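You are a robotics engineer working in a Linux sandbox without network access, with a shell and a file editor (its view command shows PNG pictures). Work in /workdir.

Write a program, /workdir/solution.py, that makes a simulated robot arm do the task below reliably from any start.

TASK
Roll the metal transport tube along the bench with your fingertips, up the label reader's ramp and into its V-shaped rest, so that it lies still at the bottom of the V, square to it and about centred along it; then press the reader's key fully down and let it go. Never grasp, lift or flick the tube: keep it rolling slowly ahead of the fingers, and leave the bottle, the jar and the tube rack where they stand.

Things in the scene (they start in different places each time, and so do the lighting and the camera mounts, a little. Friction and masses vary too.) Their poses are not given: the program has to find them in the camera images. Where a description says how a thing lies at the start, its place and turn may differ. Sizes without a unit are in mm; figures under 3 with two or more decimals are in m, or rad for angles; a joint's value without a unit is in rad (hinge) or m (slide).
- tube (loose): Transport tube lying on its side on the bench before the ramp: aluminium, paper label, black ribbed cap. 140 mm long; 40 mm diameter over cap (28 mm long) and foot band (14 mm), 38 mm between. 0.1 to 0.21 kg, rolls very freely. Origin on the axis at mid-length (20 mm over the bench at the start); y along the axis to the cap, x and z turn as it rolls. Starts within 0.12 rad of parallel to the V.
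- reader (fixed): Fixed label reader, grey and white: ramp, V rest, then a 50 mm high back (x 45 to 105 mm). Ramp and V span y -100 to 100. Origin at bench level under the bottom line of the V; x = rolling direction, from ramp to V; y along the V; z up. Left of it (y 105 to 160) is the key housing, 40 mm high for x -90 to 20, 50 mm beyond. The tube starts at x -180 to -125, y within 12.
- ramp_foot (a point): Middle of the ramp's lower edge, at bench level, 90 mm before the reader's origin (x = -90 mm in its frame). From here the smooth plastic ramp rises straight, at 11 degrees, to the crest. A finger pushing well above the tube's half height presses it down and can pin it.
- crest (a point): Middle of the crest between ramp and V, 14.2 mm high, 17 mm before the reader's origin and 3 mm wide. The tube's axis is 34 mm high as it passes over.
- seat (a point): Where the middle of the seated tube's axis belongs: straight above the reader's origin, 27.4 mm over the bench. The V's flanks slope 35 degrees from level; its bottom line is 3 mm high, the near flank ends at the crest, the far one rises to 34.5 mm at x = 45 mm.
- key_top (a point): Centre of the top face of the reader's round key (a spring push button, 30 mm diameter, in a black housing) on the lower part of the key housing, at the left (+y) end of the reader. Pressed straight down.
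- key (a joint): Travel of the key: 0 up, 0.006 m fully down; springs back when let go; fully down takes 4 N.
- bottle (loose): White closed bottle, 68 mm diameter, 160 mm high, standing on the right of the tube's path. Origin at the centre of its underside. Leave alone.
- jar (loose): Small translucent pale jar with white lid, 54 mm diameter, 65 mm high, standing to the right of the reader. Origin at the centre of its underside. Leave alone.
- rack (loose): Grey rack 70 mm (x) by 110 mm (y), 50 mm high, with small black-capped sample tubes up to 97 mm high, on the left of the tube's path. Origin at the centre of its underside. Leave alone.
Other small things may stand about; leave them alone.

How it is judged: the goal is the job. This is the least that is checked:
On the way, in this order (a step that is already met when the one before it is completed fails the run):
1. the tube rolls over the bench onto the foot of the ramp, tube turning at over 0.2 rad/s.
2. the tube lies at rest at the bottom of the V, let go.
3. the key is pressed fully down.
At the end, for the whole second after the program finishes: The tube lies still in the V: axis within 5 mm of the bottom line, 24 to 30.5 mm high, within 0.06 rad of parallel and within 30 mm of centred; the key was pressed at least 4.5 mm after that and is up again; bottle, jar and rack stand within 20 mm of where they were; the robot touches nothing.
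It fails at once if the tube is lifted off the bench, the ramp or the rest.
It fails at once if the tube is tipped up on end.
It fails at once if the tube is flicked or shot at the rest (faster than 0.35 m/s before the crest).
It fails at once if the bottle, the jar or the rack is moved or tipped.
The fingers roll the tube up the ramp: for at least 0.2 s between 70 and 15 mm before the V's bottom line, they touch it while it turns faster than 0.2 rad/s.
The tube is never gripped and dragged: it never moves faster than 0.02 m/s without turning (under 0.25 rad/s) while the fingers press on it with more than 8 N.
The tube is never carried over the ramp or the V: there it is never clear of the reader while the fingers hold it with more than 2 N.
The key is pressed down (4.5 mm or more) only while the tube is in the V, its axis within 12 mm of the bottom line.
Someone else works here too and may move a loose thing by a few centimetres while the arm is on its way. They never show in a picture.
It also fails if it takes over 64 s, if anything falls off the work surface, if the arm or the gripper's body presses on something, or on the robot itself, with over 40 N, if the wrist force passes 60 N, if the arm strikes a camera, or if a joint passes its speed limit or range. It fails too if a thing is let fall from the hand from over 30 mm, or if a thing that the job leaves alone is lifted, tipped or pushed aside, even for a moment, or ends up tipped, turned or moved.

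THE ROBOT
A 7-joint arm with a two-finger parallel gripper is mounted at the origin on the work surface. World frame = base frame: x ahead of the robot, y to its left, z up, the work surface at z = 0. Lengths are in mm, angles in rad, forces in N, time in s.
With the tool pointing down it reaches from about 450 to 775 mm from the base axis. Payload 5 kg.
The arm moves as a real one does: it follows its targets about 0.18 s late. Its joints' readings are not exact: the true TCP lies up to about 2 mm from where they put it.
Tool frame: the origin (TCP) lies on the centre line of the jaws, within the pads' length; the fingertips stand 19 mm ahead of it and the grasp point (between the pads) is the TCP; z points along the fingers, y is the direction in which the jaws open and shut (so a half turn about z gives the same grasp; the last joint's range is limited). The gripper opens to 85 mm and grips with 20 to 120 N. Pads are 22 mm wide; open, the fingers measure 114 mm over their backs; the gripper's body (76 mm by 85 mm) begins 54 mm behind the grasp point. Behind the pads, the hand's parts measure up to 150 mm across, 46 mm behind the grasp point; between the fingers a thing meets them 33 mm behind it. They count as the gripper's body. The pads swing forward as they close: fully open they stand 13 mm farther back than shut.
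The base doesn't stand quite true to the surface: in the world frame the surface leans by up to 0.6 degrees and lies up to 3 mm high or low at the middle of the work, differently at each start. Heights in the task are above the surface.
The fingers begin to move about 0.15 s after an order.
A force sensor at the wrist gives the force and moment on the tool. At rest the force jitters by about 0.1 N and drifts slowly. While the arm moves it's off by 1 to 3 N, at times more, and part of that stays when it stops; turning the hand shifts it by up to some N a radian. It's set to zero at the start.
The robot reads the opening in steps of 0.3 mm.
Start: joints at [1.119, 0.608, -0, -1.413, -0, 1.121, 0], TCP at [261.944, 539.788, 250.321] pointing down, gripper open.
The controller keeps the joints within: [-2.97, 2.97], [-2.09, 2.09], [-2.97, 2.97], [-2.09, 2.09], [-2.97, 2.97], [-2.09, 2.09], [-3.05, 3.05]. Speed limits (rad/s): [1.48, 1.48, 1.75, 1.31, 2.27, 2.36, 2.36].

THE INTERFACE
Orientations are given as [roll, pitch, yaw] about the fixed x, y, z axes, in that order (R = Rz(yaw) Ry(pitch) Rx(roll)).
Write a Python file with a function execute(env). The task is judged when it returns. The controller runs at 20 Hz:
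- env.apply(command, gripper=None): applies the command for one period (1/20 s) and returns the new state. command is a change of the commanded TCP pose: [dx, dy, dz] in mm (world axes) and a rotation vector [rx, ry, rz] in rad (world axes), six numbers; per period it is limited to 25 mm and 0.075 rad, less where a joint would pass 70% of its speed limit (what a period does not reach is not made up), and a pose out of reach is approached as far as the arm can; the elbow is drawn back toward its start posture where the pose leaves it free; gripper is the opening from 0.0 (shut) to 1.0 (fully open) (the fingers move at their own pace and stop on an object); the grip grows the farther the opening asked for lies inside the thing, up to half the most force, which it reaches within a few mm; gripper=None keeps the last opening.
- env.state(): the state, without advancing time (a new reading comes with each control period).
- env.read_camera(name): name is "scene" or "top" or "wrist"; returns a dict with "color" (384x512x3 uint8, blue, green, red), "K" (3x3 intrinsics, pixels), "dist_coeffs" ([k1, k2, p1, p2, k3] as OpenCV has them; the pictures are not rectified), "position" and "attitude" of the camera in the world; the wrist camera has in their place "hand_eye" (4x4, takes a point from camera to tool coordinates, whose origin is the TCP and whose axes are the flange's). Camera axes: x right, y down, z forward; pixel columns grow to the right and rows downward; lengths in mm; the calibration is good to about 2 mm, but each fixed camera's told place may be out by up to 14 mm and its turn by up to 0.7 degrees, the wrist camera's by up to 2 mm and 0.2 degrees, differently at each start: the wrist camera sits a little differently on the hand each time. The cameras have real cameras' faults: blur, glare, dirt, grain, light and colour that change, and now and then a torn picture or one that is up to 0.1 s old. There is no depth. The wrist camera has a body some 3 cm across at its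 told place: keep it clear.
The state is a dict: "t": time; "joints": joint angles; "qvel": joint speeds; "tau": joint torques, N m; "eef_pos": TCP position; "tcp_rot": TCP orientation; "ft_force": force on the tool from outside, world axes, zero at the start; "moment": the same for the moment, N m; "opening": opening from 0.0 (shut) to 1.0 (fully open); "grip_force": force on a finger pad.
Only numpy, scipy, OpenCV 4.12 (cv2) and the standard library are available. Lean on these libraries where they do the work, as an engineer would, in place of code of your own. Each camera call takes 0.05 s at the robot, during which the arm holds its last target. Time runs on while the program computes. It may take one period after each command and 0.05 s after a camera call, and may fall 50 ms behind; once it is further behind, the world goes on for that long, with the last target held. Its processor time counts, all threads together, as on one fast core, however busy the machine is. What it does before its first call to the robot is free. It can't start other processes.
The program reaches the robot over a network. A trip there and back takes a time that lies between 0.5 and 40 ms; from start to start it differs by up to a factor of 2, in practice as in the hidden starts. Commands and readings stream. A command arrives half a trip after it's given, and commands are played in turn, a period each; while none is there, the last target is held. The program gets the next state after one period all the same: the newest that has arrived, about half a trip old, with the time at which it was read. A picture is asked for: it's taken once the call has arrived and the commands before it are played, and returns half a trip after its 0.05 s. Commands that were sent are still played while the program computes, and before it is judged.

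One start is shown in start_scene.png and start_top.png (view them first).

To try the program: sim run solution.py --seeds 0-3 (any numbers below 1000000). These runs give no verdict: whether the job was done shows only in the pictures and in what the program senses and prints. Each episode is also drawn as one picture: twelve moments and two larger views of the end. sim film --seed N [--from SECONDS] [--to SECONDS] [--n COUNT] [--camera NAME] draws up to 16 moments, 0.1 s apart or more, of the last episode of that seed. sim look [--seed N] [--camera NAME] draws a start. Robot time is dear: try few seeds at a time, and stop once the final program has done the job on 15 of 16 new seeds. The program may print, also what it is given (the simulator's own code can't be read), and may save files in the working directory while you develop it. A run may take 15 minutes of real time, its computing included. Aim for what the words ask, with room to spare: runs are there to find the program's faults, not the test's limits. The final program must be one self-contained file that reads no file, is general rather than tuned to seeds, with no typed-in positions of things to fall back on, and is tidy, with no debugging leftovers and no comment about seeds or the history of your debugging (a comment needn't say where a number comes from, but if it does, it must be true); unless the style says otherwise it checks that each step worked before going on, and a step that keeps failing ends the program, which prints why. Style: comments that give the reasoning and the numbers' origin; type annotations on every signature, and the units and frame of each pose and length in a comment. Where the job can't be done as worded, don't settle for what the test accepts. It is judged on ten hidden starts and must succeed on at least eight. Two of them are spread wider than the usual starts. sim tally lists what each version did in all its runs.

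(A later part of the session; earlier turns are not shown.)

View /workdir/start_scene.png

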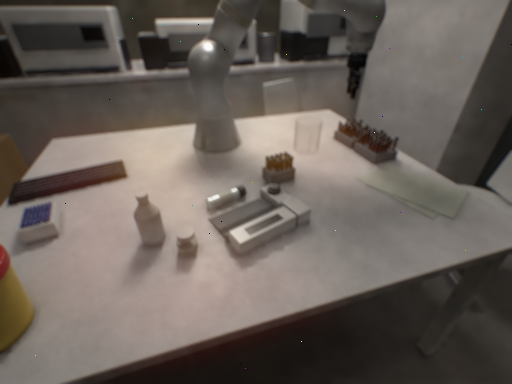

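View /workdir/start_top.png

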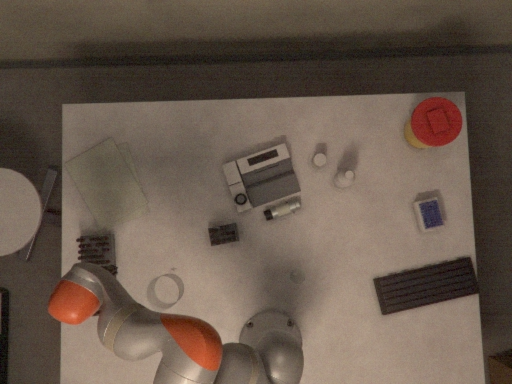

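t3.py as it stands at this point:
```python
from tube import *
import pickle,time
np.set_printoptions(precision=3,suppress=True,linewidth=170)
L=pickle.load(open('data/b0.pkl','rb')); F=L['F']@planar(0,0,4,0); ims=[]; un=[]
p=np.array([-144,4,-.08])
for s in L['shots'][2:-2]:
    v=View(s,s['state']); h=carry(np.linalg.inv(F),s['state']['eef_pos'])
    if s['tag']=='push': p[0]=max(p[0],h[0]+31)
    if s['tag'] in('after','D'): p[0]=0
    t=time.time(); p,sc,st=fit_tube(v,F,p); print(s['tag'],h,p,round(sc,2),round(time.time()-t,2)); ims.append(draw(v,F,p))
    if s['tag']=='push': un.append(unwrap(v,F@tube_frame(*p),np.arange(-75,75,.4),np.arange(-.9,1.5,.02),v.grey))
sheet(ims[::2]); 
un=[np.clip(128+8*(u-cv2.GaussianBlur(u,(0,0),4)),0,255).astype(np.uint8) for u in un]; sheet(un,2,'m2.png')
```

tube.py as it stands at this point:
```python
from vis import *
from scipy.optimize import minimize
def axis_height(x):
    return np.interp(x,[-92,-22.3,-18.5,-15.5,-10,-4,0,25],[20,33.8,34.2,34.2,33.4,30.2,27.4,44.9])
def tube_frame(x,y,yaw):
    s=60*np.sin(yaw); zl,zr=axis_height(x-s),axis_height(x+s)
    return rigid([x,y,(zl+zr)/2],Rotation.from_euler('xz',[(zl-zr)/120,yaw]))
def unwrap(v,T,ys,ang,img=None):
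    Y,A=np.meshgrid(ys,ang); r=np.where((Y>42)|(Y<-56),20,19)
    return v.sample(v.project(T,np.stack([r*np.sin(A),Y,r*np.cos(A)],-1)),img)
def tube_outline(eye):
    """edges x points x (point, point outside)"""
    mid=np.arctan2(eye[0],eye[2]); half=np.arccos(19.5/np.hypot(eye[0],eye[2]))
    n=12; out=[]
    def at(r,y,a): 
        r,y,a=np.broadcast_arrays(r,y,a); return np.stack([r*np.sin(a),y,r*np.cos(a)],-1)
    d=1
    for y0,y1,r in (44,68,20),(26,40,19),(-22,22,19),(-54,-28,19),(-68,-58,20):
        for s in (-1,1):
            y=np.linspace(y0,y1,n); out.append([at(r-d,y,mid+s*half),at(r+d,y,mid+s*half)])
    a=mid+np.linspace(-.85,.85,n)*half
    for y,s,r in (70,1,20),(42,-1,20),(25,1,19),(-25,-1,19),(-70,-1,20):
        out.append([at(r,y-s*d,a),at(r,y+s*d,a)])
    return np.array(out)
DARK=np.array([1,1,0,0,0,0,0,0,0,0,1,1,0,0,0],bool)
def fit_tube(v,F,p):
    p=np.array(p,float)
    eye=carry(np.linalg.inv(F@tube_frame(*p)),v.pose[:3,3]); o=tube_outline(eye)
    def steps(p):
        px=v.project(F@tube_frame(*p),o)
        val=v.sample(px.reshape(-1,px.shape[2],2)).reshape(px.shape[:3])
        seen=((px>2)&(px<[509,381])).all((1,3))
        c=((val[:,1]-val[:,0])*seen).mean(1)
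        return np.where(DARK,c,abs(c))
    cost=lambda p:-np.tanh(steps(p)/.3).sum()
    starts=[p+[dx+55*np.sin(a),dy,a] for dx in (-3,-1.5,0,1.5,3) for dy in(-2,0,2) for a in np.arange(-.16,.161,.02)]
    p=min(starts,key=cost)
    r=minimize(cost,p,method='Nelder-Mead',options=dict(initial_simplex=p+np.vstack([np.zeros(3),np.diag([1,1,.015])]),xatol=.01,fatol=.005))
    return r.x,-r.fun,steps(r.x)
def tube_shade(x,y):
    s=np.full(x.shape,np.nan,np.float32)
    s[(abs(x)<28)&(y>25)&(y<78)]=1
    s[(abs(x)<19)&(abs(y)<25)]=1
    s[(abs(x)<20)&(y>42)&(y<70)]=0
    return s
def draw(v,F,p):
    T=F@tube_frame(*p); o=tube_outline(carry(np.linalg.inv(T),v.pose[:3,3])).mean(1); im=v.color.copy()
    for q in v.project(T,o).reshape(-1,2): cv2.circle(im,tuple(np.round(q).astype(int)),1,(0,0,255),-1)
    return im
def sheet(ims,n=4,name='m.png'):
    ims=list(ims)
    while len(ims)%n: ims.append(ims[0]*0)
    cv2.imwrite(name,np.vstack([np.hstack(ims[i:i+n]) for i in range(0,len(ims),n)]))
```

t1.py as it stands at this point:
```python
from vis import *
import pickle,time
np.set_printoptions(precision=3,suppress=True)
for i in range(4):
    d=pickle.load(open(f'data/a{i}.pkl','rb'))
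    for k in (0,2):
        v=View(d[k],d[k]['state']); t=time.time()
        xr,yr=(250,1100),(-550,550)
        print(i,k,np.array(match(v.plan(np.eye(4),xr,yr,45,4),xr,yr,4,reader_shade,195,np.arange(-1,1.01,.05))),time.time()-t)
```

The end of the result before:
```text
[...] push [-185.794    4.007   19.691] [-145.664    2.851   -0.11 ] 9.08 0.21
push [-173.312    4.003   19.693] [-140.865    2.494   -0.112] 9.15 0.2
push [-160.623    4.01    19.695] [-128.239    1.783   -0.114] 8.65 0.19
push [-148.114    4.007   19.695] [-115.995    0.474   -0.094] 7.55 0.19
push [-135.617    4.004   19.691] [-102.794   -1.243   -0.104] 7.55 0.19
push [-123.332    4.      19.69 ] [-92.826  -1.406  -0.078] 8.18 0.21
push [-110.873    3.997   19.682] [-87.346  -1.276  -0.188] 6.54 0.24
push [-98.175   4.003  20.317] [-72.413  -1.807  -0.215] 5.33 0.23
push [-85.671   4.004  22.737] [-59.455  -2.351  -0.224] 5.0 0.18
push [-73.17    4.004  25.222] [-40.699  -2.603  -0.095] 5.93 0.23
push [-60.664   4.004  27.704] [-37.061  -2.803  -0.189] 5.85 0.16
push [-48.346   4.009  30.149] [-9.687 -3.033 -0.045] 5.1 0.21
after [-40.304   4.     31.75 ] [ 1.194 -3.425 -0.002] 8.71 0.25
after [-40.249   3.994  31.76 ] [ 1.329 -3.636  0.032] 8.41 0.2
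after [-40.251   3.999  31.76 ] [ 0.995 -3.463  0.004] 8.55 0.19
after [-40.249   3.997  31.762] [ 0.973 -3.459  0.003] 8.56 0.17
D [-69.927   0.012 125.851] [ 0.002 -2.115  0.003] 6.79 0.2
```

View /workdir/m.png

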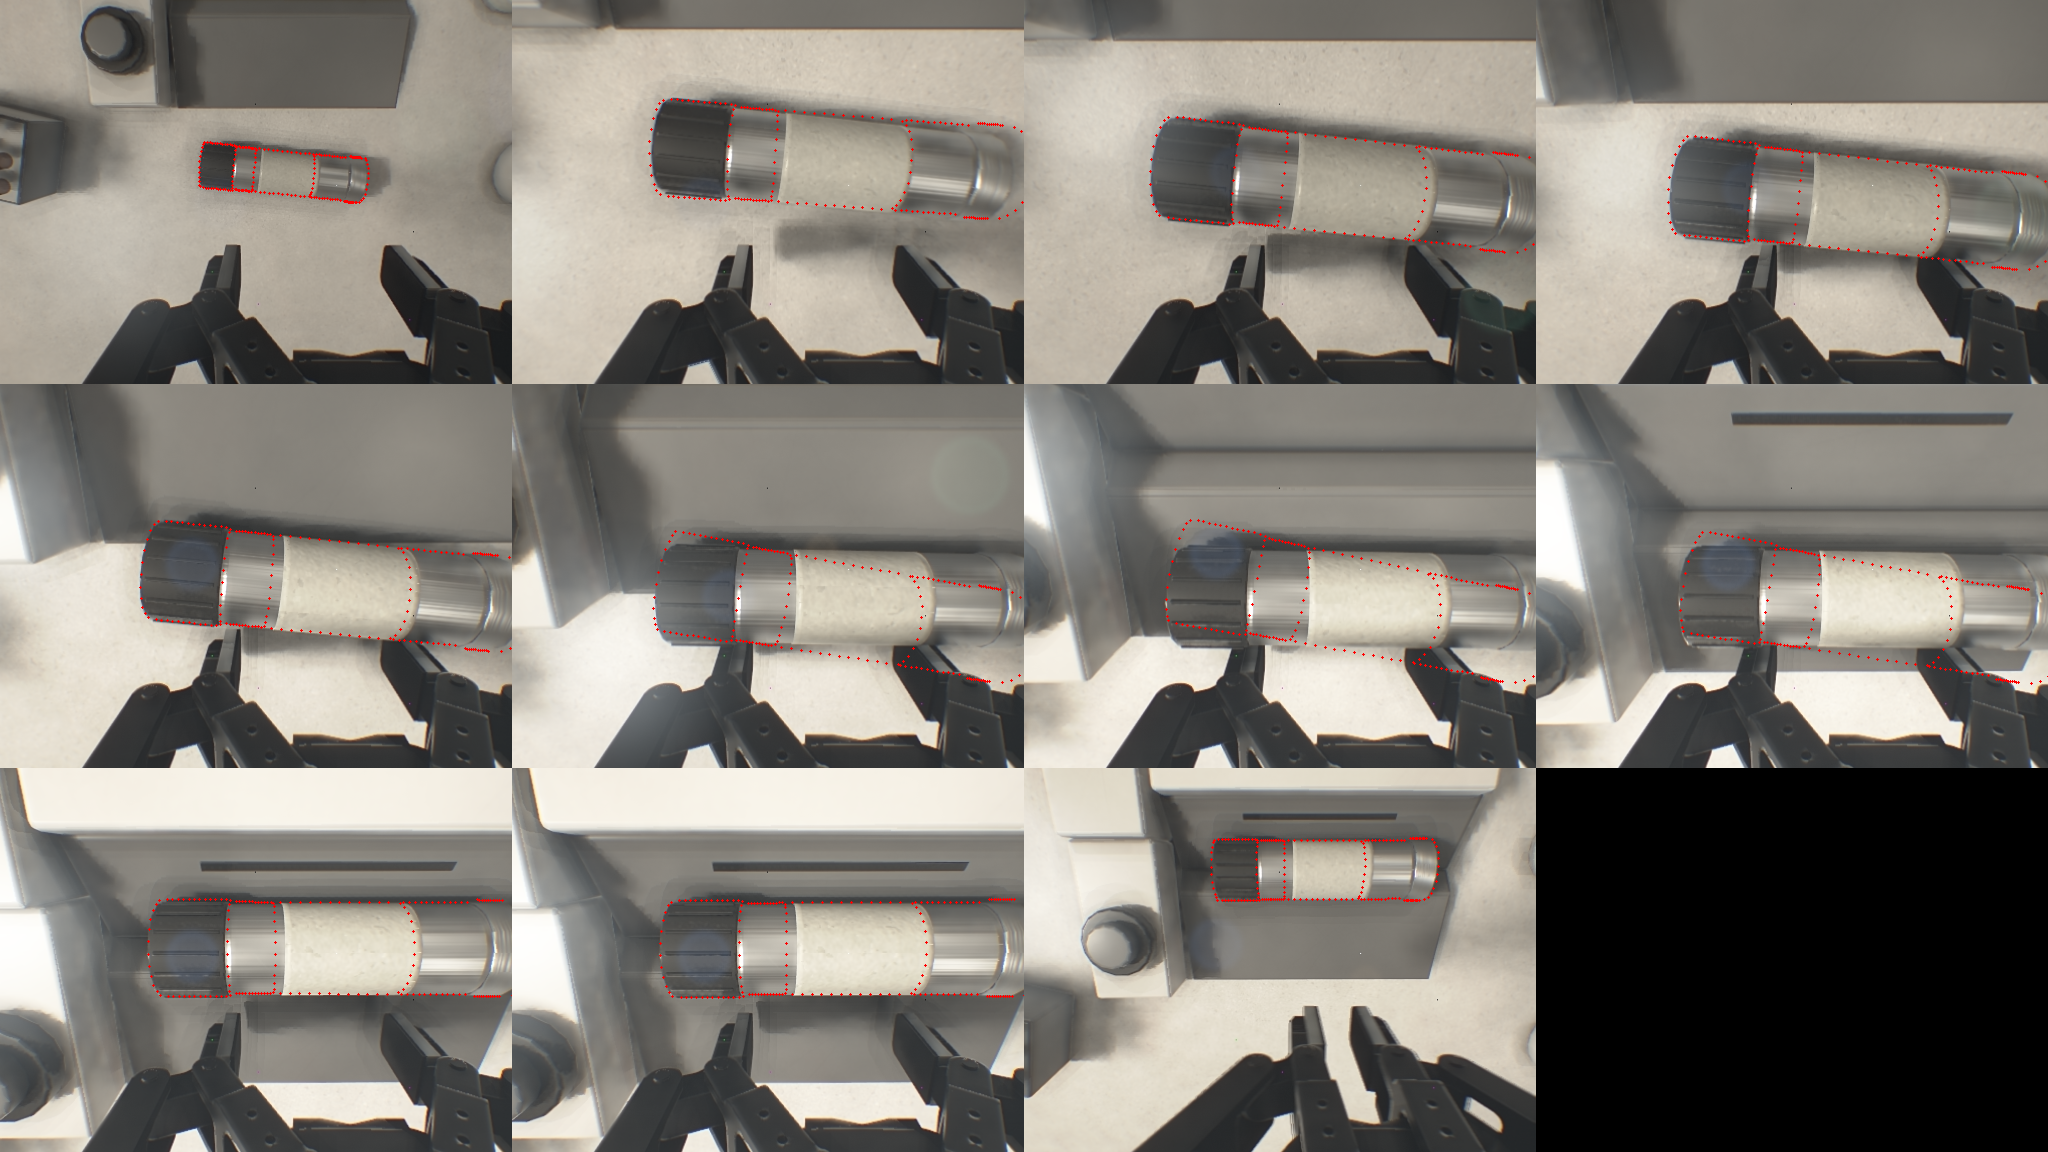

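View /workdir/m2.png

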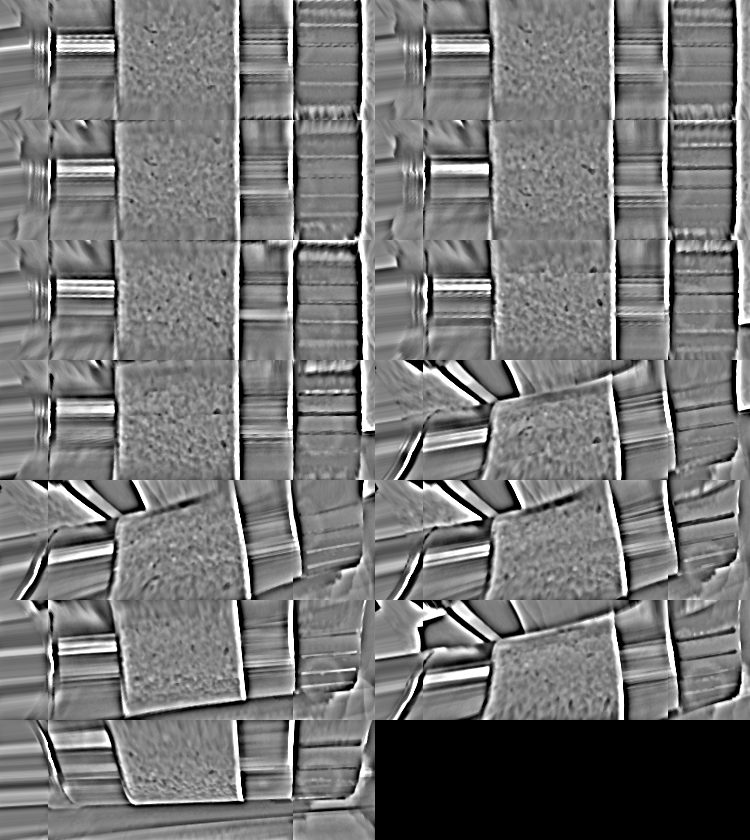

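```bash
cd /workdir; sed -i 's/(26,40,19),(-22,22,19),(-54,-28,19)/(23,40,19),(-26,19,19),(-54,-30,19)/; s/(25,1,19),(-25,-1,19)/(21,1,19),(-28,-1,19)/' tube.py
cat > t3.py <<'E'
from tube import *
import pickle,time,sys
np.set_printoptions(precision=3,suppress=True,linewidth=170)
L=pickle.load(open(sys.argv[1],'rb')); F=L['F']@planar(0,0,4,0); ims=[]; prev=None
p=None
for s in L['shots'][2:-2]:
    v=View(s,s['state']); h=carry(np.linalg.inv(F),s['state']['eef_pos'])
    if s['tag'] in 'BC':
        xr,yr=(-290,0),(-140,140)
        sc,*p=match(v.plan(F,xr,yr,22,2),xr,yr,2,tube_shade,86,[0]); p=np.array(p,float)
    if s['tag']=='push' and p[0]<h[0]+32: p=np.array([h[0]+30,p[1],0])
    if s['tag'] in('after','D'): p[0]=0
    t=time.time(); p,sc,st=fit_tube(v,F,p); ims.append(draw(v,F,p)); msg=''
    if s['tag']=='push':
        u=unwrap(v,F@tube_frame(*p),np.arange(-25,18,.4),np.arange(-.7,1.5,.02),v.grey); u=cv2.GaussianBlur(u,(0,0),.8)-cv2.GaussianBlur(u,(0,0),4)
        if prev is not None:
            r=cv2.matchTemplate(u,prev[0][15:55,6:-6],cv2.TM_CCOEFF_NORMED); _,m,_,(i,j)=cv2.minMaxLoc(r)
            msg='moved %.1f rolled %.1f ncc %.2f'%(p[0]-prev[1],(j-15)*.02*20,m)
        prev=u,p[0]
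    print(s['tag'],h,p,round(sc,2),msg)
sheet(ims[::2]); 
E
python3 t3.py data/b0.pkl
```

```text
B [-169.888   -0.001  166.1  ] [-146.842    2.898   -0.1  ] 8.82 
C [-193.954    3.991   66.155] [-146.927    2.6     -0.097] 8.3 
touch [-193.976    3.992   28.127] [-146.369    1.531   -0.105] 7.57 
push [-193.992    3.998   19.658] [-146.253    2.411   -0.088] 8.92 
push [-185.794    4.007   19.691] [-145.656    2.815   -0.11 ] 10.22 moved 0.6 rolled 0.8 ncc 0.89
push [-173.312    4.003   19.693] [-138.424    2.258   -0.06 ] 8.33 moved 7.2 rolled 2.0 ncc 0.70
push [-160.623    4.01    19.695] [-127.782    1.08    -0.061] 8.5 moved 10.6 rolled 14.0 ncc 0.80
push [-148.114    4.007   19.695] [-112.661    0.252    0.031] 5.93 moved 15.1 rolled 10.4 ncc 0.29
push [-135.617    4.004   19.691] [-101.876   -1.13    -0.051] 8.54 moved 10.8 rolled 14.4 ncc 0.50
push [-123.332    4.      19.69 ] [-92.868  -1.715  -0.077] 9.39 moved 9.0 rolled 9.6 ncc 0.55
push [-110.873    3.997   19.682] [-81.989  -2.416  -0.022] 8.87 moved 10.9 rolled 8.0 ncc 0.80
push [-98.175   4.003  20.317] [-69.214  -2.603  -0.022] 9.35 moved 12.8 rolled 12.4 ncc 0.85
push [-85.671   4.004  22.737] [-56.628  -2.62   -0.023] 8.62 moved 12.6 rolled 12.4 ncc 0.85
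push [-73.17    4.004  25.222] [-44.251  -2.722  -0.026] 8.88 moved 12.4 rolled 12.8 ncc 0.84
push [-60.664   4.004  27.704] [-31.94   -2.925  -0.026] 8.75 moved 12.3 rolled 12.8 ncc 0.80
push [-48.346   4.009  30.149] [-19.724  -2.62   -0.006] 7.43 moved 12.2 rolled 12.4 ncc 0.72
after [-40.304   4.     31.75 ] [ 0.766 -3.079  0.01 ] 9.9 
after [-40.249   3.994  31.76 ] [ 0.778 -3.193  0.006] 9.93 
after [-40.251   3.999  31.76 ] [ 0.859 -3.168  0.004] 9.89 
after [-40.249   3.997  31.762] [ 0.915 -3.205  0.003] 9.87 
D [-69.927   0.012 125.851] [ 0.49  -3.475  0.014] 8.25
```

```bash
cd /workdir; cat > solution.py <<'E'
"""Roll the transport tube up the label reader's ramp into its V, then press the key.

The top camera finds the reader roughly; the wrist camera fixes it and finds the tube. The
fingertips touch the bench behind the tube to learn its height. Then the side edges of the two
open pads push the tube slowly ahead. On the flat it keeps its own heading, but on the ramp its
weight lays it against both fingers, so there the hand can steer it to the middle and square it.

Units are mm, rad, N and s throughout. A "pose" is a 4x4 matrix from a thing's frame to the world
frame. The reader frame is the task's: origin on the bench under the V's bottom line, x the rolling
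direction, y along the V, z up. A "place" is the tube's (x, y, yaw) in the reader frame.
"""

from typing import Any, Callable, Optional

import cv2
import numpy as np
from scipy.integrate import cumulative_trapezoid
from scipy.ndimage import gaussian_filter1d
from scipy.optimize import least_squares, minimize
from scipy.spatial.transform import Rotation

Array = np.ndarray

# Reader, in the reader frame (mm). Ramp, crest and seat are from the task; the display and the
# key's place were measured in wrist pictures, the key's height by touch.
RAMP_FOOT_X = -90.0
PROFILE_X = (RAMP_FOOT_X, -18.5, -15.5, 0.0, 45.0)
PROFILE_Z = (0.0, 14.2, 14.2, 3.0, 34.5)
DISPLAY_X = (64.0, 94.0)
DISPLAY_HALF_Y = 60.0
DISPLAY_Z = 50.5
KEY_TOP = (-46.0, 132.5, 62.0)
KEY_TRAVEL = 6.0
# Height of the tube's axis against its x: the profile above, offset by the 20 mm radius.
AXIS_X = (-92.0, -22.3, -18.5, -15.5, -10.0, -4.0, 0.0, 25.0)
AXIS_Z = (20.0, 33.8, 34.2, 34.2, 33.4, 30.2, 27.4, 44.9)

# Tube, in its own frame (mm, y toward the cap). The label's ends were measured in pictures.
RIM_RADIUS = 20.0
BODY_RADIUS = 19.0
FOOT_END, BODY_START, LABEL_START, LABEL_END, CAP_START, CAP_END = -70, -56, -28, 21, 42, 70
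BODY_MIDDLE = (BODY_START + CAP_START) / 2

# Hand, in the tool frame (mm).
PAD_HALF_WIDTH = 11.0
ROLL_OPENING = 0.85  # 72 mm: a wide base to square the tube, with both pads on its 98 mm body
ROLL_TIP = 10.5  # fingertips ahead of the TCP: 19 mm when shut, less the pads' swing back
KEY_OPENING = 0.03  # all but shut, so that both tips land on the 30 mm key
KEY_TIP = 19.0
FINGER_ROW = 240  # the fingers fill the wrist picture below this pixel row

# Arm. The wrist centre lies 280 mm behind the TCP; nearer than about 430 mm to the base axis
# it would fold the elbow to its limit.
WRIST_LENGTH = 280.0
MIN_WRIST_RADIUS = 432.0
PERIOD = 0.05
SETTLE_TIME = 0.45  # the arm is 0.18 s late, and a picture may be 0.1 s old
TIME_LIMIT = 64.0

ROLL_SPEED = 18.0  # mm/s
TIP_CLEARANCE = 7.0  # mm over bench and ramp: the pads then reach well below the tube's axis
RAMP_TILT = 0.19  # rad: fingers square to the 11 degree ramp push at half height, not above it
MAX_STEER = 0.15  # rad
START_GAP = 14.0  # mm between pads and tube while the hand comes down
JAM_FORCE = 7.0  # N: rolling takes 1 to 2 N, and the moving sensor may be 3 N off
ATTEMPTS = 3


class StepFailed(Exception):
    """A step could not be done or confirmed; the message says why."""


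# ---------------------------------------------------------------- geometry


def rigid(position: Any, rotation: Rotation) -> Array:
    """4x4 transform from a position (mm) and a rotation."""
    pose = np.eye(4)
    pose[:3, :3] = rotation.as_matrix()
    pose[:3, 3] = position
    return pose


def planar(x: float, y: float, z: float, yaw: float) -> Array:
    """Upright frame at (x, y, z) mm, turned by yaw rad."""
    return rigid([x, y, z], Rotation.from_euler("z", yaw))


def carry(pose: Array, points: Any) -> Array:
    """Points (..., 3) in mm, taken from the pose's own frame to its parent frame."""
    return np.asarray(points, float) @ pose[:3, :3].T + pose[:3, 3]


def tube_frame(place: Array) -> Array:
    """Tube frame in the reader frame, for a tube that rests on cap and foot band."""
    x, y, yaw = place
    span = 120.0  # mm between the middles of cap and foot band
    cap, foot = np.interp(x + np.array([-1, 1]) * span / 2 * np.sin(yaw), AXIS_X, AXIS_Z)
    return rigid([x, y, (cap + foot) / 2], Rotation.from_euler("xz", [(cap - foot) / span, yaw]))


def skew(place: Array) -> float:
    """Angle (rad) between the tube and the V, whichever end the cap is at."""
    return float(np.arctan(np.tan(place[2])))


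def hand_pose(reader: Array, tcp: Any, yaw: float = 0.0, tilt: float = 0.0) -> Array:
    """Tool pose (world) with the TCP at tcp (reader frame, mm), the jaws opening along the V.

    A positive tilt (rad) puts the fingertips ahead of the wrist. Close to the base the tilt is
    cut back, below zero if need be, to keep the wrist within reach.
    """
    spare = np.linalg.norm(carry(reader, tcp)[:2]) - MIN_WRIST_RADIUS
    tilt = min(tilt, np.arcsin(np.clip(spare / WRIST_LENGTH, -1, 1)))
    return reader @ rigid(tcp, Rotation.from_euler("xyz", [np.pi, -tilt, yaw]))


def tip_clearance(reader: Array, pose: Array) -> float:
    """Height (mm) of the open fingers' lowest tip corner over bench or ramp, for a tool pose."""
    corners = [[x, y, ROLL_TIP] for x in (-PAD_HALF_WIDTH, PAD_HALF_WIDTH) for y in (-42, 42)]
    x, _, z = carry(np.linalg.inv(reader) @ pose, corners).T
    return float(np.min(z - np.interp(x, PROFILE_X, PROFILE_Z)))


def raised(pose: Array, height: float) -> Array:
    """The pose moved up by height mm."""
    return planar(0, 0, height, 0) @ pose


def pushing_pose(reader: Array, middle: Any, heading: float, gap: float = 0.0) -> Array:
    """Tool pose (world) that has both pads gap mm behind the tube, the tips just off the floor.

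    middle is the (x, y) of the middle of the tube's body, heading its rolling direction, both in
    the reader frame.
    """
    back = BODY_RADIUS + PAD_HALF_WIDTH + gap
    x, y = np.asarray(middle) - back * np.array([np.cos(heading), np.sin(heading)])
    tilt = np.interp(x, [-145, -115], [0, RAMP_TILT])  # complete as the tube meets the ramp
    pose = hand_pose(reader, [x, y, 0], heading, tilt)
    return raised(pose, TIP_CLEARANCE - tip_clearance(reader, pose))


# ---------------------------------------------------------------- vision


class View:
    """One undistorted picture, with the pose (world) of the camera that took it."""

    def __init__(self, shot: dict, tool: Array) -> None:
        if "hand_eye" in shot:
            self.pose = tool @ shot["hand_eye"]
        else:
            self.pose = rigid(shot["position"], Rotation.from_euler("xyz", shot["attitude"]))
        self.intrinsics = np.asarray(shot["K"], float)
        # The median removes hot pixels; the logarithm makes contrasts independent of exposure.
        grey = cv2.medianBlur(cv2.cvtColor(shot["color"], cv2.COLOR_BGR2GRAY), 3)
        grey = cv2.undistort(grey, self.intrinsics, np.asarray(shot["dist_coeffs"], float))
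        self.grey = grey.astype(np.float32)
        self.log = np.log(self.grey + 10)

    def matrix(self, frame: Array) -> Array:
        """3x4 projection from the frame (a world pose, mm) to pixels."""
        return self.intrinsics @ (np.linalg.inv(self.pose) @ frame)[:3]

    def project(self, frame: Array, points: Array) -> Array:
        """Pixels (..., 2) of points (..., 3) given in mm in the frame."""
        rays = carry(self.matrix(frame), points)
        return rays[..., :2] / rays[..., 2:]

    def plan(self, frame: Array, area: tuple, height: float, step: float) -> Array:
        """The area (x0, x1, y0, y1) of the frame at that height, step mm a pixel, x to the right."""
        x0, x1, y0, y1 = area
        grid = np.array([[step, 0, x0], [0, step, y0], [0, 0, height], [0, 0, 1]])
        size = (int((x1 - x0) / step) + 1, int((y1 - y0) / step) + 1)
        return cv2.warpPerspective(
            self.log, self.matrix(frame) @ grid, size,
            flags=cv2.INTER_LINEAR | cv2.WARP_INVERSE_MAP, borderMode=cv2.BORDER_REPLICATE)


def sample(image: Array, pixels: Array) -> Array:
    """Interpolated values of the image at pixels (..., n, 2)."""
    rows = pixels.reshape(-1, *pixels.shape[-2:]).astype(np.float32)
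    values = cv2.remap(image, rows, None, cv2.INTER_LINEAR, borderMode=cv2.BORDER_REPLICATE)
    return values.reshape(pixels.shape[:-1])


def match_sketch(view: View, frame: Array, area: tuple, height: float, step: float,
                 sketch: Callable[[Array, Array], Array], radius: float, yaws: Array
                 ) -> tuple[float, Array]:
    """Best correlation of a sketch with the plan view, and its (x, y, yaw) in the frame.

    The sketch's origin is sought within area (mm); the sketch lies within radius mm of it.
    """
    half = int(radius / step)
    plan = view.plan(frame, np.add(area, np.array([-1, 1, -1, 1]) * half * step), height, step)
    u, v = np.meshgrid(*2 * [np.arange(-half, half + 1) * step])
    best_score, best = -1.0, np.zeros(3)
    for yaw in yaws:
        shade = sketch(np.cos(yaw) * u + np.sin(yaw) * v, np.cos(yaw) * v - np.sin(yaw) * u)
        scores = cv2.matchTemplate(plan, np.nan_to_num(shade), cv2.TM_CCOEFF_NORMED,
                                   mask=np.isfinite(shade).astype(np.float32))
        scores[~(np.abs(scores) <= 1)] = 0  # featureless patches divide by zero
        _, score, _, (column, row) = cv2.minMaxLoc(scores)
        if score > best_score:
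            best_score = score
            best = np.array([area[0] + column * step, area[2] + row * step, yaw])
    return best_score, best


def reader_sketch(x: Array, y: Array) -> Array:
    """Brightness of the reader from above at (x, y) mm in its frame; NaN where it is unknown."""
    shade = np.full(x.shape, np.nan, np.float32)
    shade[(np.abs(x) <= 105) & (y >= -100) & (y <= 160)] = 1.0  # white case and bench
    shade[(x >= RAMP_FOOT_X) & (x <= 45) & (np.abs(y) <= 100)] = 0.5  # grey ramp and V
    shade[(x >= DISPLAY_X[0]) & (x <= DISPLAY_X[1]) & (np.abs(y) <= DISPLAY_HALF_Y)] = 0.0
    from_key = np.hypot(x - KEY_TOP[0], y - KEY_TOP[1])
    shade[from_key < 23] = 0.1  # black housing
    shade[from_key < 15] = 0.4
    return shade


def tube_sketch(x: Array, y: Array) -> Array:
    """Brightness of the tube from above at (x, y) mm in its frame; NaN where it is unknown.

    The aluminium mirrors its surroundings, so only the black cap against the rest is drawn.
    """
    shade = np.full(x.shape, np.nan, np.float32)
    shade[(np.abs(x) < RIM_RADIUS + 8) & (y > CAP_START - 8) & (y < CAP_END + 8)] = 0.8
    shade[(np.abs(x) < BODY_RADIUS - 4) & (y > LABEL_START) & (y < LABEL_END)] = 1.0
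    shade[(np.abs(x) < RIM_RADIUS) & (y > CAP_START) & (y < CAP_END)] = 0.0
    return shade


def reader_outline() -> Array:
    """The reader's edges that no shadow blurs: the display's four and the ramp's foot.

    Each row holds a point on an edge, one 1 mm along it and one 1 mm to its brighter side
    (reader frame, mm).
    """
    (near, far), side, top = DISPLAY_X, DISPLAY_HALF_Y, DISPLAY_Z
    edges = [([near, -side, top], [near, side, top], [-1, 0, 0], 24),
             ([far, -side, top], [far, side, top], [1, 0, 0], 24),
             ([near, -side, top], [far, -side, top], [0, -1, 0], 12),
             ([near, side, top], [far, side, top], [0, 1, 0], 12),
             ([RAMP_FOOT_X, -100, 0], [RAMP_FOOT_X, 85, 0], [-1, 0, 0], 40)]
    rows = []
    for start, end, bright, count in edges:
        run = np.subtract(end, start)
        points = start + np.linspace(0.08, 0.92, count)[:, None] * run
        rows.append(np.stack([points, points + run / np.linalg.norm(run), points + bright], 1))
    return np.concatenate(rows)


def fit_reader(view: View, guess: Array) -> Optional[Array]:
    """The reader's (x, y, z, yaw) in the world, from a guess good to some mm; None on a bad fit."""
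    outline = reader_outline()
    for reach in (8, 4, 3):  # pixels searched on either side of each edge
        pixel, along, bright = view.project(planar(*guess), outline).transpose(1, 0, 2)
        tangent = (along - pixel) / np.linalg.norm(along - pixel, axis=1, keepdims=True)
        normal = tangent[:, ::-1] * [1, -1]
        normal *= np.sign(np.sum((bright - pixel) * normal, axis=1, keepdims=True))
        offsets = np.arange(-reach, reach + 0.1, 0.25)
        lines = pixel[:, None] + offsets[:, None] * normal[:, None]
        profiles = sum(sample(view.grey, lines + k * tangent[:, None]) for k in (-1, 0, 1))
        slopes = gaussian_filter1d(profiles, 3, axis=1, order=1, mode="nearest")
        found = pixel + offsets[slopes.argmax(axis=1), None] * normal
        fit = least_squares(
            lambda p: np.sum((view.project(planar(*p), outline[:, 0]) - found) * normal, axis=1),
            guess, loss="cauchy", f_scale=0.5, x_scale=[1, 1, 1, 0.01])
        guess = fit.x
    # The display has 64% of the points, so this share needs the ramp's foot to fit as well.
    return guess if np.mean(np.abs(fit.fun) < 1.0) > 0.75 else None


def tube_outline(eye: Array) -> tuple[Array, Array]:
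    """The tube's edges as seen from eye (tube frame, mm), and which of them bound the cap.

    The array is edges x (1 mm inside, 1 mm outside) x points x 3, in the tube frame.
    """
    def surface(radius: float, y: Any, angle: Any) -> Array:
        y, angle = np.broadcast_arrays(y, angle)
        return np.stack([radius * np.sin(angle), y, radius * np.cos(angle)], axis=-1)

    facing = np.arctan2(eye[0], eye[2])
    horizon = np.arccos(RIM_RADIUS / np.hypot(eye[0], eye[2]))
    ends = (FOOT_END, BODY_START, LABEL_START, LABEL_END, CAP_START, CAP_END)
    radii = (RIM_RADIUS, BODY_RADIUS, BODY_RADIUS, BODY_RADIUS, RIM_RADIUS)
    edges, on_cap = [], []
    for start, end, radius in zip(ends, ends[1:], radii):
        y = np.linspace(start + 2, end - 2, 12)
        for angle in (facing - horizon, facing + horizon):
            edges.append([surface(radius - 1, y, angle), surface(radius + 1, y, angle)])
            on_cap.append(start == CAP_START)
    arc = facing + np.linspace(-0.85, 0.85, 12) * horizon
    for y, outward, radius in ((FOOT_END, -1, RIM_RADIUS), (LABEL_START, -1, BODY_RADIUS),
                               (LABEL_END, 1, BODY_RADIUS), (CAP_START, -1, RIM_RADIUS),
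                               (CAP_END, 1, RIM_RADIUS)):
        edges.append([surface(radius, y - outward, arc), surface(radius, y + outward, arc)])
        on_cap.append(y >= CAP_START)
    return np.array(edges), np.array(on_cap)


def fit_tube(view: View, reader: Array, guess: Array) -> tuple[float, Array]:
    """The place near guess at which the tube's outline has most contrast, and its score (0..1)."""
    eye = carry(np.linalg.inv(reader @ tube_frame(guess)), view.pose[:3, 3])
    outline, on_cap = tube_outline(eye)

    def cost(place: Array) -> float:
        values = sample(view.log, view.project(reader @ tube_frame(place), outline))
        steps = np.mean(values[:, 1] - values[:, 0], axis=1)
        # Only the cap is surely the darker side; tanh keeps one strong edge from ruling.
        return -np.mean(np.tanh(np.where(on_cap, steps, np.abs(steps)) / 0.3))

    # The sketch pins the cap far better than the yaw, so the trial places swing about the cap.
    cap = np.array([0, (CAP_START + CAP_END) / 2, 0])
    pivot = carry(planar(*guess[:2], 0, guess[2]), cap)
    trials = [np.append(carry(planar(pivot[0] + dx, pivot[1] + dy, 0, yaw), -cap)[:2], yaw)
              for dx in np.arange(-4.5, 5, 1.5) for dy in (-3, -1.5, 0, 1.5, 3)
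              for yaw in guess[2] + np.arange(-0.2, 0.21, 0.02)]
    start = min(trials, key=cost)
    simplex = start + np.vstack([np.zeros(3), np.diag([1, 1, 0.015])])
    fit = minimize(cost, start, method="Nelder-Mead",
                   options={"initial_simplex": simplex, "xatol": 0.01, "fatol": 1e-3})
    return -fit.fun, fit.x


def find_tube(view: View, reader: Array, x_range: tuple[float, float]) -> Optional[Array]:
    """The tube's place, its middle within x_range (reader frame, mm); None if it is not seen."""
    height = np.interp(np.mean(x_range), AXIS_X, AXIS_Z) + 5  # its upper half is what shows
    turns = np.arange(-0.3, 0.31, 0.1)
    best_score, best = 0.33, None
    for cap_side in (0, np.pi):
        _, guess = match_sketch(view, reader, (*x_range, -70, 70), height, 1.5, tube_sketch, 86,
                                cap_side + turns)
        score, place = fit_tube(view, reader, guess)
        if score > best_score:
            best_score, best = score, place
    return best


# ---------------------------------------------------------------- robot


class Arm:
    """Absolute motion on top of the robot's relative commands. All poses are tool poses (world)."""

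    def __init__(self, env: Any) -> None:
        self.env = env
        self.state = env.state()
        self.target = self.pose()
        self.opening = ROLL_OPENING

    def pose(self) -> Array:
        """The pose that the robot last reported."""
        return rigid(self.state["eef_pos"], Rotation.from_euler("xyz", self.state["tcp_rot"]))

    def step(self, pose: Array) -> Array:
        """Command the pose for one period; returns the wrist force (world, N)."""
        turn = Rotation.from_matrix(pose[:3, :3] @ self.target[:3, :3].T).as_rotvec()
        self.state = self.env.apply(np.append(pose[:3, 3] - self.target[:3, 3], turn), self.opening)
        self.target = pose
        return self.state["ft_force"]

    def hold(self, duration: float) -> Array:
        """Stand for duration s; returns the mean wrist force (world, N)."""
        return np.mean([self.step(self.target) for _ in range(round(duration / PERIOD))], axis=0)

    def glide(self, goal: Array, speed: float = 220.0) -> None:
        """Ease to the goal at a mean speed in mm/s, on an arc about the base to stay in reach."""
        poses = np.array([self.target, goal])
        x, y, z = poses[:, :3, 3].T
        polar = np.array([np.hypot(x, y), np.arctan2(y, x), z])
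        first, last = Rotation.from_matrix(poses[:, :3, :3])
        turn = (last * first.inv()).as_rotvec()
        distance = np.linalg.norm(goal[:3, 3] - self.target[:3, 3])
        count = round(max(distance / speed, np.linalg.norm(turn) / 0.6, 0.3) / PERIOD)
        for share in (1 - np.cos(np.linspace(0, np.pi, count + 1)[1:])) / 2:
            radius, bearing, height = polar @ [1 - share, share]
            self.step(rigid([radius * np.cos(bearing), radius * np.sin(bearing), height],
                            Rotation.from_rotvec(share * turn) * first))

    def move(self, goal: Array, speed: float = 220.0) -> None:
        """Go to the goal and come to rest, making up what the joint speed limits dropped."""
        for _ in range(ATTEMPTS):
            self.glide(goal, speed)
            self.hold(SETTLE_TIME)
            while np.abs(self.state["qvel"]).max() > 0.02 and self.time_left() > 0:
                self.step(self.target)
            error = np.linalg.inv(goal) @ self.pose()
            if (np.linalg.norm(error[:3, 3]) < 1.0
                    and Rotation.from_matrix(error[:3, :3]).magnitude() < 0.005):
                return
            self.target = self.pose()
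        raise StepFailed(f"the arm does not reach {goal[:3, 3].round()} mm")

    def press_down(self, depth: float, speed: float, force: float) -> Optional[Array]:
        """Descend up to depth mm at speed mm/s until the fingers meet force N; returns that pose.

        Arm and bench are stiff, some 25 N/mm, so the target, which leads the arm, is at once
        taken back to where the arm is.
        """
        zero = self.hold(0.2)[2]
        for _ in range(round(depth / speed / PERIOD)):
            if self.step(raised(self.target, -speed * PERIOD))[2] - zero > force:
                contact = raised(self.target, self.pose()[2, 3] - self.target[2, 3])
                self.step(contact)
                return contact
        return None

    def look(self, camera: str = "wrist") -> View:
        """Take a picture; the arm should be at rest."""
        shot = self.env.read_camera(camera)
        self.state = self.env.state()
        return View(shot, self.pose())

    def observe(self, measure: Callable[[View], Optional[Array]], tolerance: Any,
                camera: str = "wrist") -> Optional[Array]:
        """A measurement on which two pictures agree, which rules out torn ones and moving things."""
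        results: list[Array] = []
        for _ in range(5):
            result = measure(self.look(camera))
            if result is not None:
                for earlier in results:
                    if np.all(np.abs(result - earlier) <= tolerance):
                        return (result + earlier) / 2
                results.append(result)
            self.hold(0.15)
        return None

    def time_left(self) -> float:
        """Seconds until the task's time limit."""
        return TIME_LIMIT - self.state["t"]


# ---------------------------------------------------------------- the job


def locate_reader(arm: Arm) -> Array:
    """The reader's pose (world, mm): roughly from the top camera, then from the wrist camera."""
    def from_top(view: View) -> Optional[Array]:
        # The part of the bench that the arm can work on, with the ramp facing the arm.
        score, found = match_sketch(view, np.eye(4), (400, 900, -450, 450), 45, 4, reader_sketch,
                                    195, np.arange(-1.2, 1.21, 0.1))
        return found if score > 0.5 else None

    top = arm.observe(from_top, [10, 10, 0.15], "top")
    if top is None:
        raise StepFailed("the top camera does not show the reader")
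    rough = planar(top[0], top[1], 0, top[2])

    def from_wrist(view: View) -> Optional[Array]:
        # The top camera may be out by 14 mm, and by 0.7 degrees at 1.9 m: 37 mm in all.
        _, (x, y, yaw) = match_sketch(view, rough, (-60, 60, -60, 60), 45, 3, reader_sketch, 195,
                                      np.arange(-0.15, 0.16, 0.03))
        return fit_reader(view, np.append(carry(rough, [x, y, 0]), top[2] + yaw))

    # The tilt makes the camera look straight down, with the reader above the fingers' rows.
    for tcp in ([-100, 0, 260], [-120, 30, 240], [-110, -30, 280]):
        arm.move(hand_pose(rough, tcp, tilt=0.25))
        found = arm.observe(from_wrist, [1.5, 1.5, 3, 0.01])
        if found is not None:
            return planar(*found)
    raise StepFailed("the wrist camera gives no clean fit of the reader")


def observe_tube(arm: Arm, reader: Array, x_range: tuple[float, float]) -> Optional[Array]:
    """The place of the tube at rest within x_range (reader frame, mm), seen from where the arm is."""
    return arm.observe(lambda view: find_tube(view, reader, x_range), [2, 2, 0.025])


def search_bench(arm: Arm, reader: Array) -> Array:
    """The tube's place on the bench before the ramp."""
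    for tcp in ([-200, -10, 160], [-220, 20, 190], [-190, -40, 190]):
        arm.move(hand_pose(reader, tcp))
        place = observe_tube(arm, reader, (-235, -95))
        if place is not None:
            return place
    raise StepFailed("the tube is not to be seen on the bench before the ramp")


def body_middle(place: Array) -> Array:
    """(x, y) in the reader frame (mm) of the middle of the tube's body, between cap and foot."""
    return carry(tube_frame(place), [0, BODY_MIDDLE, 0])[:2]


def get_behind(arm: Arm, reader: Array) -> tuple[Array, float]:
    """Bring the fingertips down behind the tube.

    Returns the tube's place and how much higher (mm) the bench is by touch than by sight.
    Someone may move the tube meanwhile, so it is sought again before and after the descent.
    """
    place = search_bench(arm, reader)
    for _ in range(ATTEMPTS + 1):
        start = pushing_pose(reader, body_middle(place), skew(place), START_GAP)
        hover = raised(start, 60)  # the tips clear the 40 mm tube wherever it lies
        arm.move(hover)
        seen = observe_tube(arm, reader, (place[0] - 25, place[0] + 50))
        if seen is None or np.any(np.abs(seen - place) > [6, 8, 0.1]):
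            place = search_bench(arm, reader) if seen is None else seen
            continue
        place = seen
        arm.move(start, speed=70)
        contact = arm.press_down(depth=16, speed=3, force=2.5)
        if contact is None:
            raise StepFailed("the fingertips do not find the bench")
        rise = tip_clearance(reader, contact)
        arm.move(raised(start, rise))
        seen = observe_tube(arm, reader, (place[0] - 12, place[0] + 12))
        if seen is not None and np.all(np.abs(seen - place) < [6, 6, 0.1]):
            return place, rise
        arm.glide(hover)
        place = search_bench(arm, reader)
    raise StepFailed("the tube does not stay where it was seen")


def plan_roll(place: Array) -> tuple[Array, Array]:
    """Path of the body's middle (n x 2, reader frame, mm) and its heading (rad), a row a period.

    The tube keeps its heading on the flat, is steered toward y = 0 on the lower ramp and is square
    again some way before the crest. The path ends 7 mm past the crest, from where the tube runs
    down by itself, and 8 mm short of where the pads would touch it again.
    """
    middle = body_middle(place)
    x = np.arange(middle[0] - START_GAP, -8, ROLL_SPEED * PERIOD)

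    def course(steer: float) -> tuple[Array, Array]:
        heading = np.interp(x, [-98, -80, -54, -36], [skew(place), steer, steer, 0])
        drift = cumulative_trapezoid(np.tan(heading), x, initial=0)
        return drift - np.interp(middle[0], x, drift), heading

    steered_length = 44.0  # mm: the steered stretch above, with half of each blend
    miss = place[1] + course(0.0)[0][-1]
    drift, heading = course(np.clip(-miss / steered_length, -MAX_STEER, MAX_STEER))
    return np.column_stack([x, middle[1] + drift]), heading


def roll(arm: Arm, reader: Array, place: Array) -> None:
    """Push the tube from its place over the crest; if it jams, let it back down to the bench."""
    poses = [pushing_pose(reader, *row) for row in zip(*plan_roll(place))]
    arm.glide(poses[0], speed=ROLL_SPEED)
    zero = arm.hold(0.2)
    for index, pose in enumerate(poses):
        if np.linalg.norm(arm.step(pose) - zero) > JAM_FORCE:
            print("the tube jams: backing off")
            for earlier in poses[index::-2]:
                arm.step(earlier)
            break
    arm.hold(0.5)
    arm.glide(raised(arm.target, 50), speed=100)


def observe_seat(arm: Arm, reader: Array) -> Optional[Array]:
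    """The tube's place if it lies at rest in the V, otherwise None."""
    for tcp in ([-65, -10, 130], [-80, -35, 150]):
        arm.move(hand_pose(reader, tcp))
        place = observe_tube(arm, reader, (-12, 12))
        if place is not None:
            return place
    return None


def require_seated(place: Array) -> None:
    """Stop unless the place is within the task's tolerances of the seat."""
    text = f"{place[0]:+.1f} mm across, {place[1]:+.1f} mm along, {skew(place):+.3f} rad askew"
    if abs(place[0]) > 5 or abs(place[1]) > 30 or abs(skew(place)) > 0.06:
        raise StepFailed(f"the tube lies badly in the V: {text}")
    print(f"tube seated: {text}")


def seat_tube(arm: Arm, reader: Array) -> float:
    """Roll the tube into the V; returns how much higher (mm) the bench is by touch than by sight."""
    for _ in range(ATTEMPTS):
        place, rise = get_behind(arm, reader)
        print(f"tube at x {place[0]:.1f}, y {place[1]:.1f} mm, {skew(place):+.3f} rad askew")
        roll(arm, raised(reader, rise), place)
        place = observe_seat(arm, reader)
        if place is not None:
            require_seated(place)
            return rise
        if arm.time_left() < 30:  # about what another roll and the key take
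            break
    raise StepFailed("the tube did not arrive in the V")


def press_key(arm: Arm, reader: Array) -> None:
    """Press the key to its stop with both fingertips, and let it go."""
    arm.opening = KEY_OPENING
    on_key = hand_pose(reader, np.add(KEY_TOP, [0, 0, KEY_TIP]))
    arm.glide(raised(on_key, 45), speed=150)
    for _ in range(ATTEMPTS):
        arm.move(raised(on_key, 5), speed=80)
        # The spring takes 4 N at most, so 7 N can only be the stop, even with the sensor's error.
        stop = arm.press_down(depth=KEY_TRAVEL + 11, speed=4, force=7)
        if stop is None:
            continue
        arm.hold(0.3)
        # A key, unlike its housing, follows the fingers up and still pushes on them.
        arm.move(raised(stop, KEY_TRAVEL / 3))
        pushed = arm.hold(0.3)[2]
        arm.move(raised(stop, KEY_TRAVEL + 6), speed=20)
        spring = pushed - arm.hold(0.3)[2]
        if spring > 1.0:
            depth = on_key[2, 3] - stop[2, 3]
            print(f"key pressed {depth:.1f} mm to its stop; it came back with {spring:.1f} N")
            arm.glide(raised(on_key, 45), speed=100)
            return
    raise StepFailed("the key was not felt to go down and spring back")


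def execute(env: Any) -> None:
    """Do the job, or print the step that failed."""
    arm = Arm(env)
    try:
        reader = locate_reader(arm)
        rise = seat_tube(arm, reader)
        press_key(arm, raised(reader, rise))
        place = observe_seat(arm, reader)
        if place is None:
            raise StepFailed("the tube is no longer seen in the V")
        require_seated(place)
        print("done")
    except StepFailed as reason:
        print(f"stopped: {reason}")
        arm.glide(raised(arm.target, 50), speed=80)
E
cat > mkdev.sh <<'E'
# dev build = solution + a recorder; $1 = take an extra picture every N roll steps (0: none)
cat solution.py > dev.py; cat >> dev.py <<X

import pickle,glob,sys
EVERY=$1
_execute=execute
class Rec:
    def __init__(s,env): s.env=env; s.L={'shots':[],'states':[]}; s.n=0
    def tag(s):
        f=sys._getframe(); t=[]
        while f: t.append(f.f_code.co_name); f=f.f_back
        return t
    def state(s): return s.env.state()
    def read_camera(s,n):
        c=s.env.read_camera(n); s.L['shots'].append(dict(c,state=s.env.state(),tag=s.tag())); return c
    def apply(s,c,g=None):
        st=s.env.apply(c,g); t=s.tag(); s.L['states'].append(dict(st,tag=t))
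        if EVERY and t[3]=='roll':
            s.n+=1
            if s.n%EVERY==0: s.read_camera('wrist')
        return st
def execute(env):
    global locate_reader,get_behind
    r=Rec(env); lr=locate_reader; gb=get_behind
    def l2(a): r.L['F']=F=lr(a); print('reader',F[:3,3].round(1),round(np.arctan2(F[1,0],F[0,0]),3)); return F
    def g2(a,F): p,z=gb(a,F); r.L['rise']=z; r.L['place']=p; print('rise',round(z,2)); return p,z
    locate_reader=l2; get_behind=g2
    try: _execute(r)
    finally:
        n="data/c%02d.pkl"%len(glob.glob('data/c*.pkl')); print(n); pickle.dump(r.L,open(n,'wb'))
X
E
cat > t4.py <<'E'
from solution import *
import pickle,time
np.set_printoptions(precision=3,suppress=True,linewidth=170)
V=lambda s:View(s,rigid(s['state']['eef_pos'],Rotation.from_euler('xyz',s['state']['tcp_rot'])))
L=pickle.load(open('data/b0.pkl','rb')); F=L['F']
for s in L['shots']:
    if s['tag'] in('B','C','touch','D'):
        t=time.time();print(s['tag'],find_tube(V(s),F,(-12,12) if s['tag']=='D' else (-235,-95)),time.time()-t)
for i,p in enumerate([(675.3,-23,-2.5,-.33),(626.7,222.5,-2,.285),(706,13.5,-5,-.285),(621,-72.6,-5.6,.04)]):
    d=pickle.load(open(f'data/a{i}.pkl','rb'))
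    print(match_sketch(V(d[0]), np.eye(4), (400, 900, -450, 450), 45, 4, reader_sketch,195, np.arange(-1.2, 1.21, 0.1)),fit_reader(V(d[2]),np.add(p,[3,-3,3,.015])),find_tube(V(d[4]),planar(*p),(-235,-95)))
E
python3 t4.py
```

```text
B [-147.361    2.992   -0.105] 1.5758109092712402
C [-144.424    2.3     -0.082] 1.5794668197631836
touch [-146.135    2.48    -0.084] 1.5274686813354492
D [-0.047 -2.819  0.011] 1.5115456581115723
D [-2.165  1.136  0.002] 1.5250682830810547
(0.8073591589927673, array([684. , -18. ,  -0.3])) [675.45  -22.813  -2.771  -0.333] [-135.059    8.856    0.052]
(0.8336842656135559, array([612. , 246. ,   0.3])) [626.84  223.039  -2.645   0.285] None
(0.8575846552848816, array([724. ,  22. ,  -0.3])) [706.176  13.83   -5.489  -0.288] [-146.758    4.355   -0.106]
(0.785916268825531, array([624., -82.,   0.])) [621.428 -72.75   -7.256   0.038] None
```

```bash
cd /workdir; python3 - <<'E'
s=open('solution.py').read()
s=s.replace('''    """4x4 transform from a position (mm) and a rotation."""
    pose = np.eye(4)
    pose[:3, :3] = rotation.as_matrix()
    pose[:3, 3] = position
    return pose''','''    """4x4 transform from a position (mm) and a rotation, or a stack of them from n of each."""
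    pose = np.tile(np.eye(4), np.shape(position)[:-1] + (1, 1))
    pose[..., :3, :3] = rotation.as_matrix()
    pose[..., :3, 3] = position
    return pose''')
s=s.replace('''    """Tube frame in the reader frame, for a tube that rests on cap and foot band."""
    x, y, yaw = place
    span = 120.0  # mm between the middles of cap and foot band
    cap, foot = np.interp(x + np.array([-1, 1]) * span / 2 * np.sin(yaw), AXIS_X, AXIS_Z)
    return rigid([x, y, (cap + foot) / 2], Rotation.from_euler("xz", [(cap - foot) / span, yaw]))
''','''    """Tube frame in the reader frame for a place (or n places), resting on cap and foot band."""
    x, y, yaw = place.T
    span = 120.0  # mm between the middles of cap and foot band
    cap, foot = (np.interp(x + end * span / 2 * np.sin(yaw), AXIS_X, AXIS_Z) for end in (-1, 1))
    return rigid(np.transpose([x, y, (cap + foot) / 2]),
                 Rotation.from_euler("xz", np.transpose([(cap - foot) / span, yaw])))
''')
a=s.index('    def cost(place: Array) -> float:'); b=s.index('    simplex = start')
s=s[:a]+'''    def cost(places: Array) -> Array:
        frames = tube_frame(np.atleast_2d(places))
        points = outline.reshape(-1, 3) @ frames[:, :3, :3].mT + frames[:, None, :3, 3]
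        values = sample(view.log, view.project(reader, points)).reshape(-1, *outline.shape[:3])
        steps = np.mean(values[:, :, 1] - values[:, :, 0], axis=2)
        # Only the cap is surely the darker side; tanh keeps one strong edge from ruling.
        return -np.mean(np.tanh(np.where(on_cap, steps, np.abs(steps)) / 0.3), axis=1).squeeze()

    # The sketch pins the cap far better than the yaw, so the trial places swing about the cap.
    dx, dy, turn = np.mgrid[-4.5:4.6:1.5, -3:3.1:1.5, -0.24:0.25:0.02].reshape(3, -1)
    yaw, lever = guess[2] + turn, (CAP_START + CAP_END) / 2
    trials = guess + np.column_stack([dx + lever * (np.sin(yaw) - np.sin(guess[2])),
                                      dy - lever * (np.cos(yaw) - np.cos(guess[2])), turn])
    start = trials[np.argmin(cost(trials))]
'''+s[b:]
open('solution.py','w').write(s)
E
python3 t4.py; bash mkdev.sh 14; for s in 0 1 3; do sim run dev.py --seeds $s; done
```

```text
B [-147.361    2.992   -0.105] 0.524716854095459
C [-144.424    2.3     -0.082] 0.4422612190246582
touch [-146.135    2.48    -0.084] 0.3618297576904297
D [-0.047 -2.819  0.011] 0.3230249881744385
D [-2.165  1.136  0.002] 0.2944908142089844
(0.8073591589927673, array([684. , -18. ,  -0.3])) [675.45  -22.813  -2.771  -0.333] [-135.059    8.856    0.052]
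(0.8336842656135559, array([612. , 246. ,   0.3])) [626.84  223.039  -2.645   0.285] None
(0.8575846552848816, array([724. ,  22. ,  -0.3])) [706.176  13.83   -5.489  -0.288] [-146.758    4.355   -0.106]
(0.785916268825531, array([624., -82.,   0.])) [621.428 -72.75   -7.256   0.038] None
seed 0: ran (37.58 s, 1.23 s of it while the program computed)
  peaks (forces smoothed over 0.04 s; joint_speed as a share of its limit): {'wrist_N': 13.3, 'joint_speed': 0.49}
  printed:
    reader [675.6 -22.4  -1.8] -0.333
    rise 3.66
    tube at x -135.5, y 7.3 mm, +0.065 rad askew
    tube seated: +0.2 mm across, -15.4 mm along, +0.002 rad askew
    key pressed 6.0 mm to its stop; it came back with 3.0 N
    tube seated: +0.4 mm across, -15.6 mm along, +0.002 rad askew
    done
    data/c00.pkl
seed 0 drawn, picture: /workdir/pics/film_7_0.png
1 run
seed 1: ran (37.18 s, 1.12 s of it while the program computed)
  peaks (forces smoothed over 0.04 s; joint_speed as a share of its limit): {'wrist_N': 15.43, 'joint_speed': 0.5}
  printed:
    reader [624.8 221.1  -4.5] 0.282
    rise 4.6
    tube at x -162.6, y -4.1 mm, -0.024 rad askew
    tube seated: +0.9 mm across, +6.5 mm along, -0.010 rad askew
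    key pressed 7.4 mm to its stop; it came back with 3.2 N
    tube seated: +1.0 mm across, +6.3 mm along, -0.010 rad askew
    done
    data/c01.pkl
seed 1 drawn, picture: /workdir/pics/film_8_1.png
1 run
seed 3: ran (40.69 s, 1.22 s of it while the program computed)
  peaks (forces smoothed over 0.04 s; joint_speed as a share of its limit): {'wrist_N': 16.18, 'joint_speed': 0.5}
  printed:
    reader [623.7 -72.5  -5.6] 0.038
    rise 0.21
    tube at x -174.9, y -5.2 mm, -0.084 rad askew
    tube seated: -0.3 mm across, -5.6 mm along, +0.008 rad askew
    key pressed 4.1 mm to its stop; it came back with 3.1 N
    tube seated: -0.3 mm across, -5.8 mm along, +0.010 rad askew
    done
    data/c02.pkl
seed 3 drawn, picture: /workdir/pics/film_9_3.png
1 run
```

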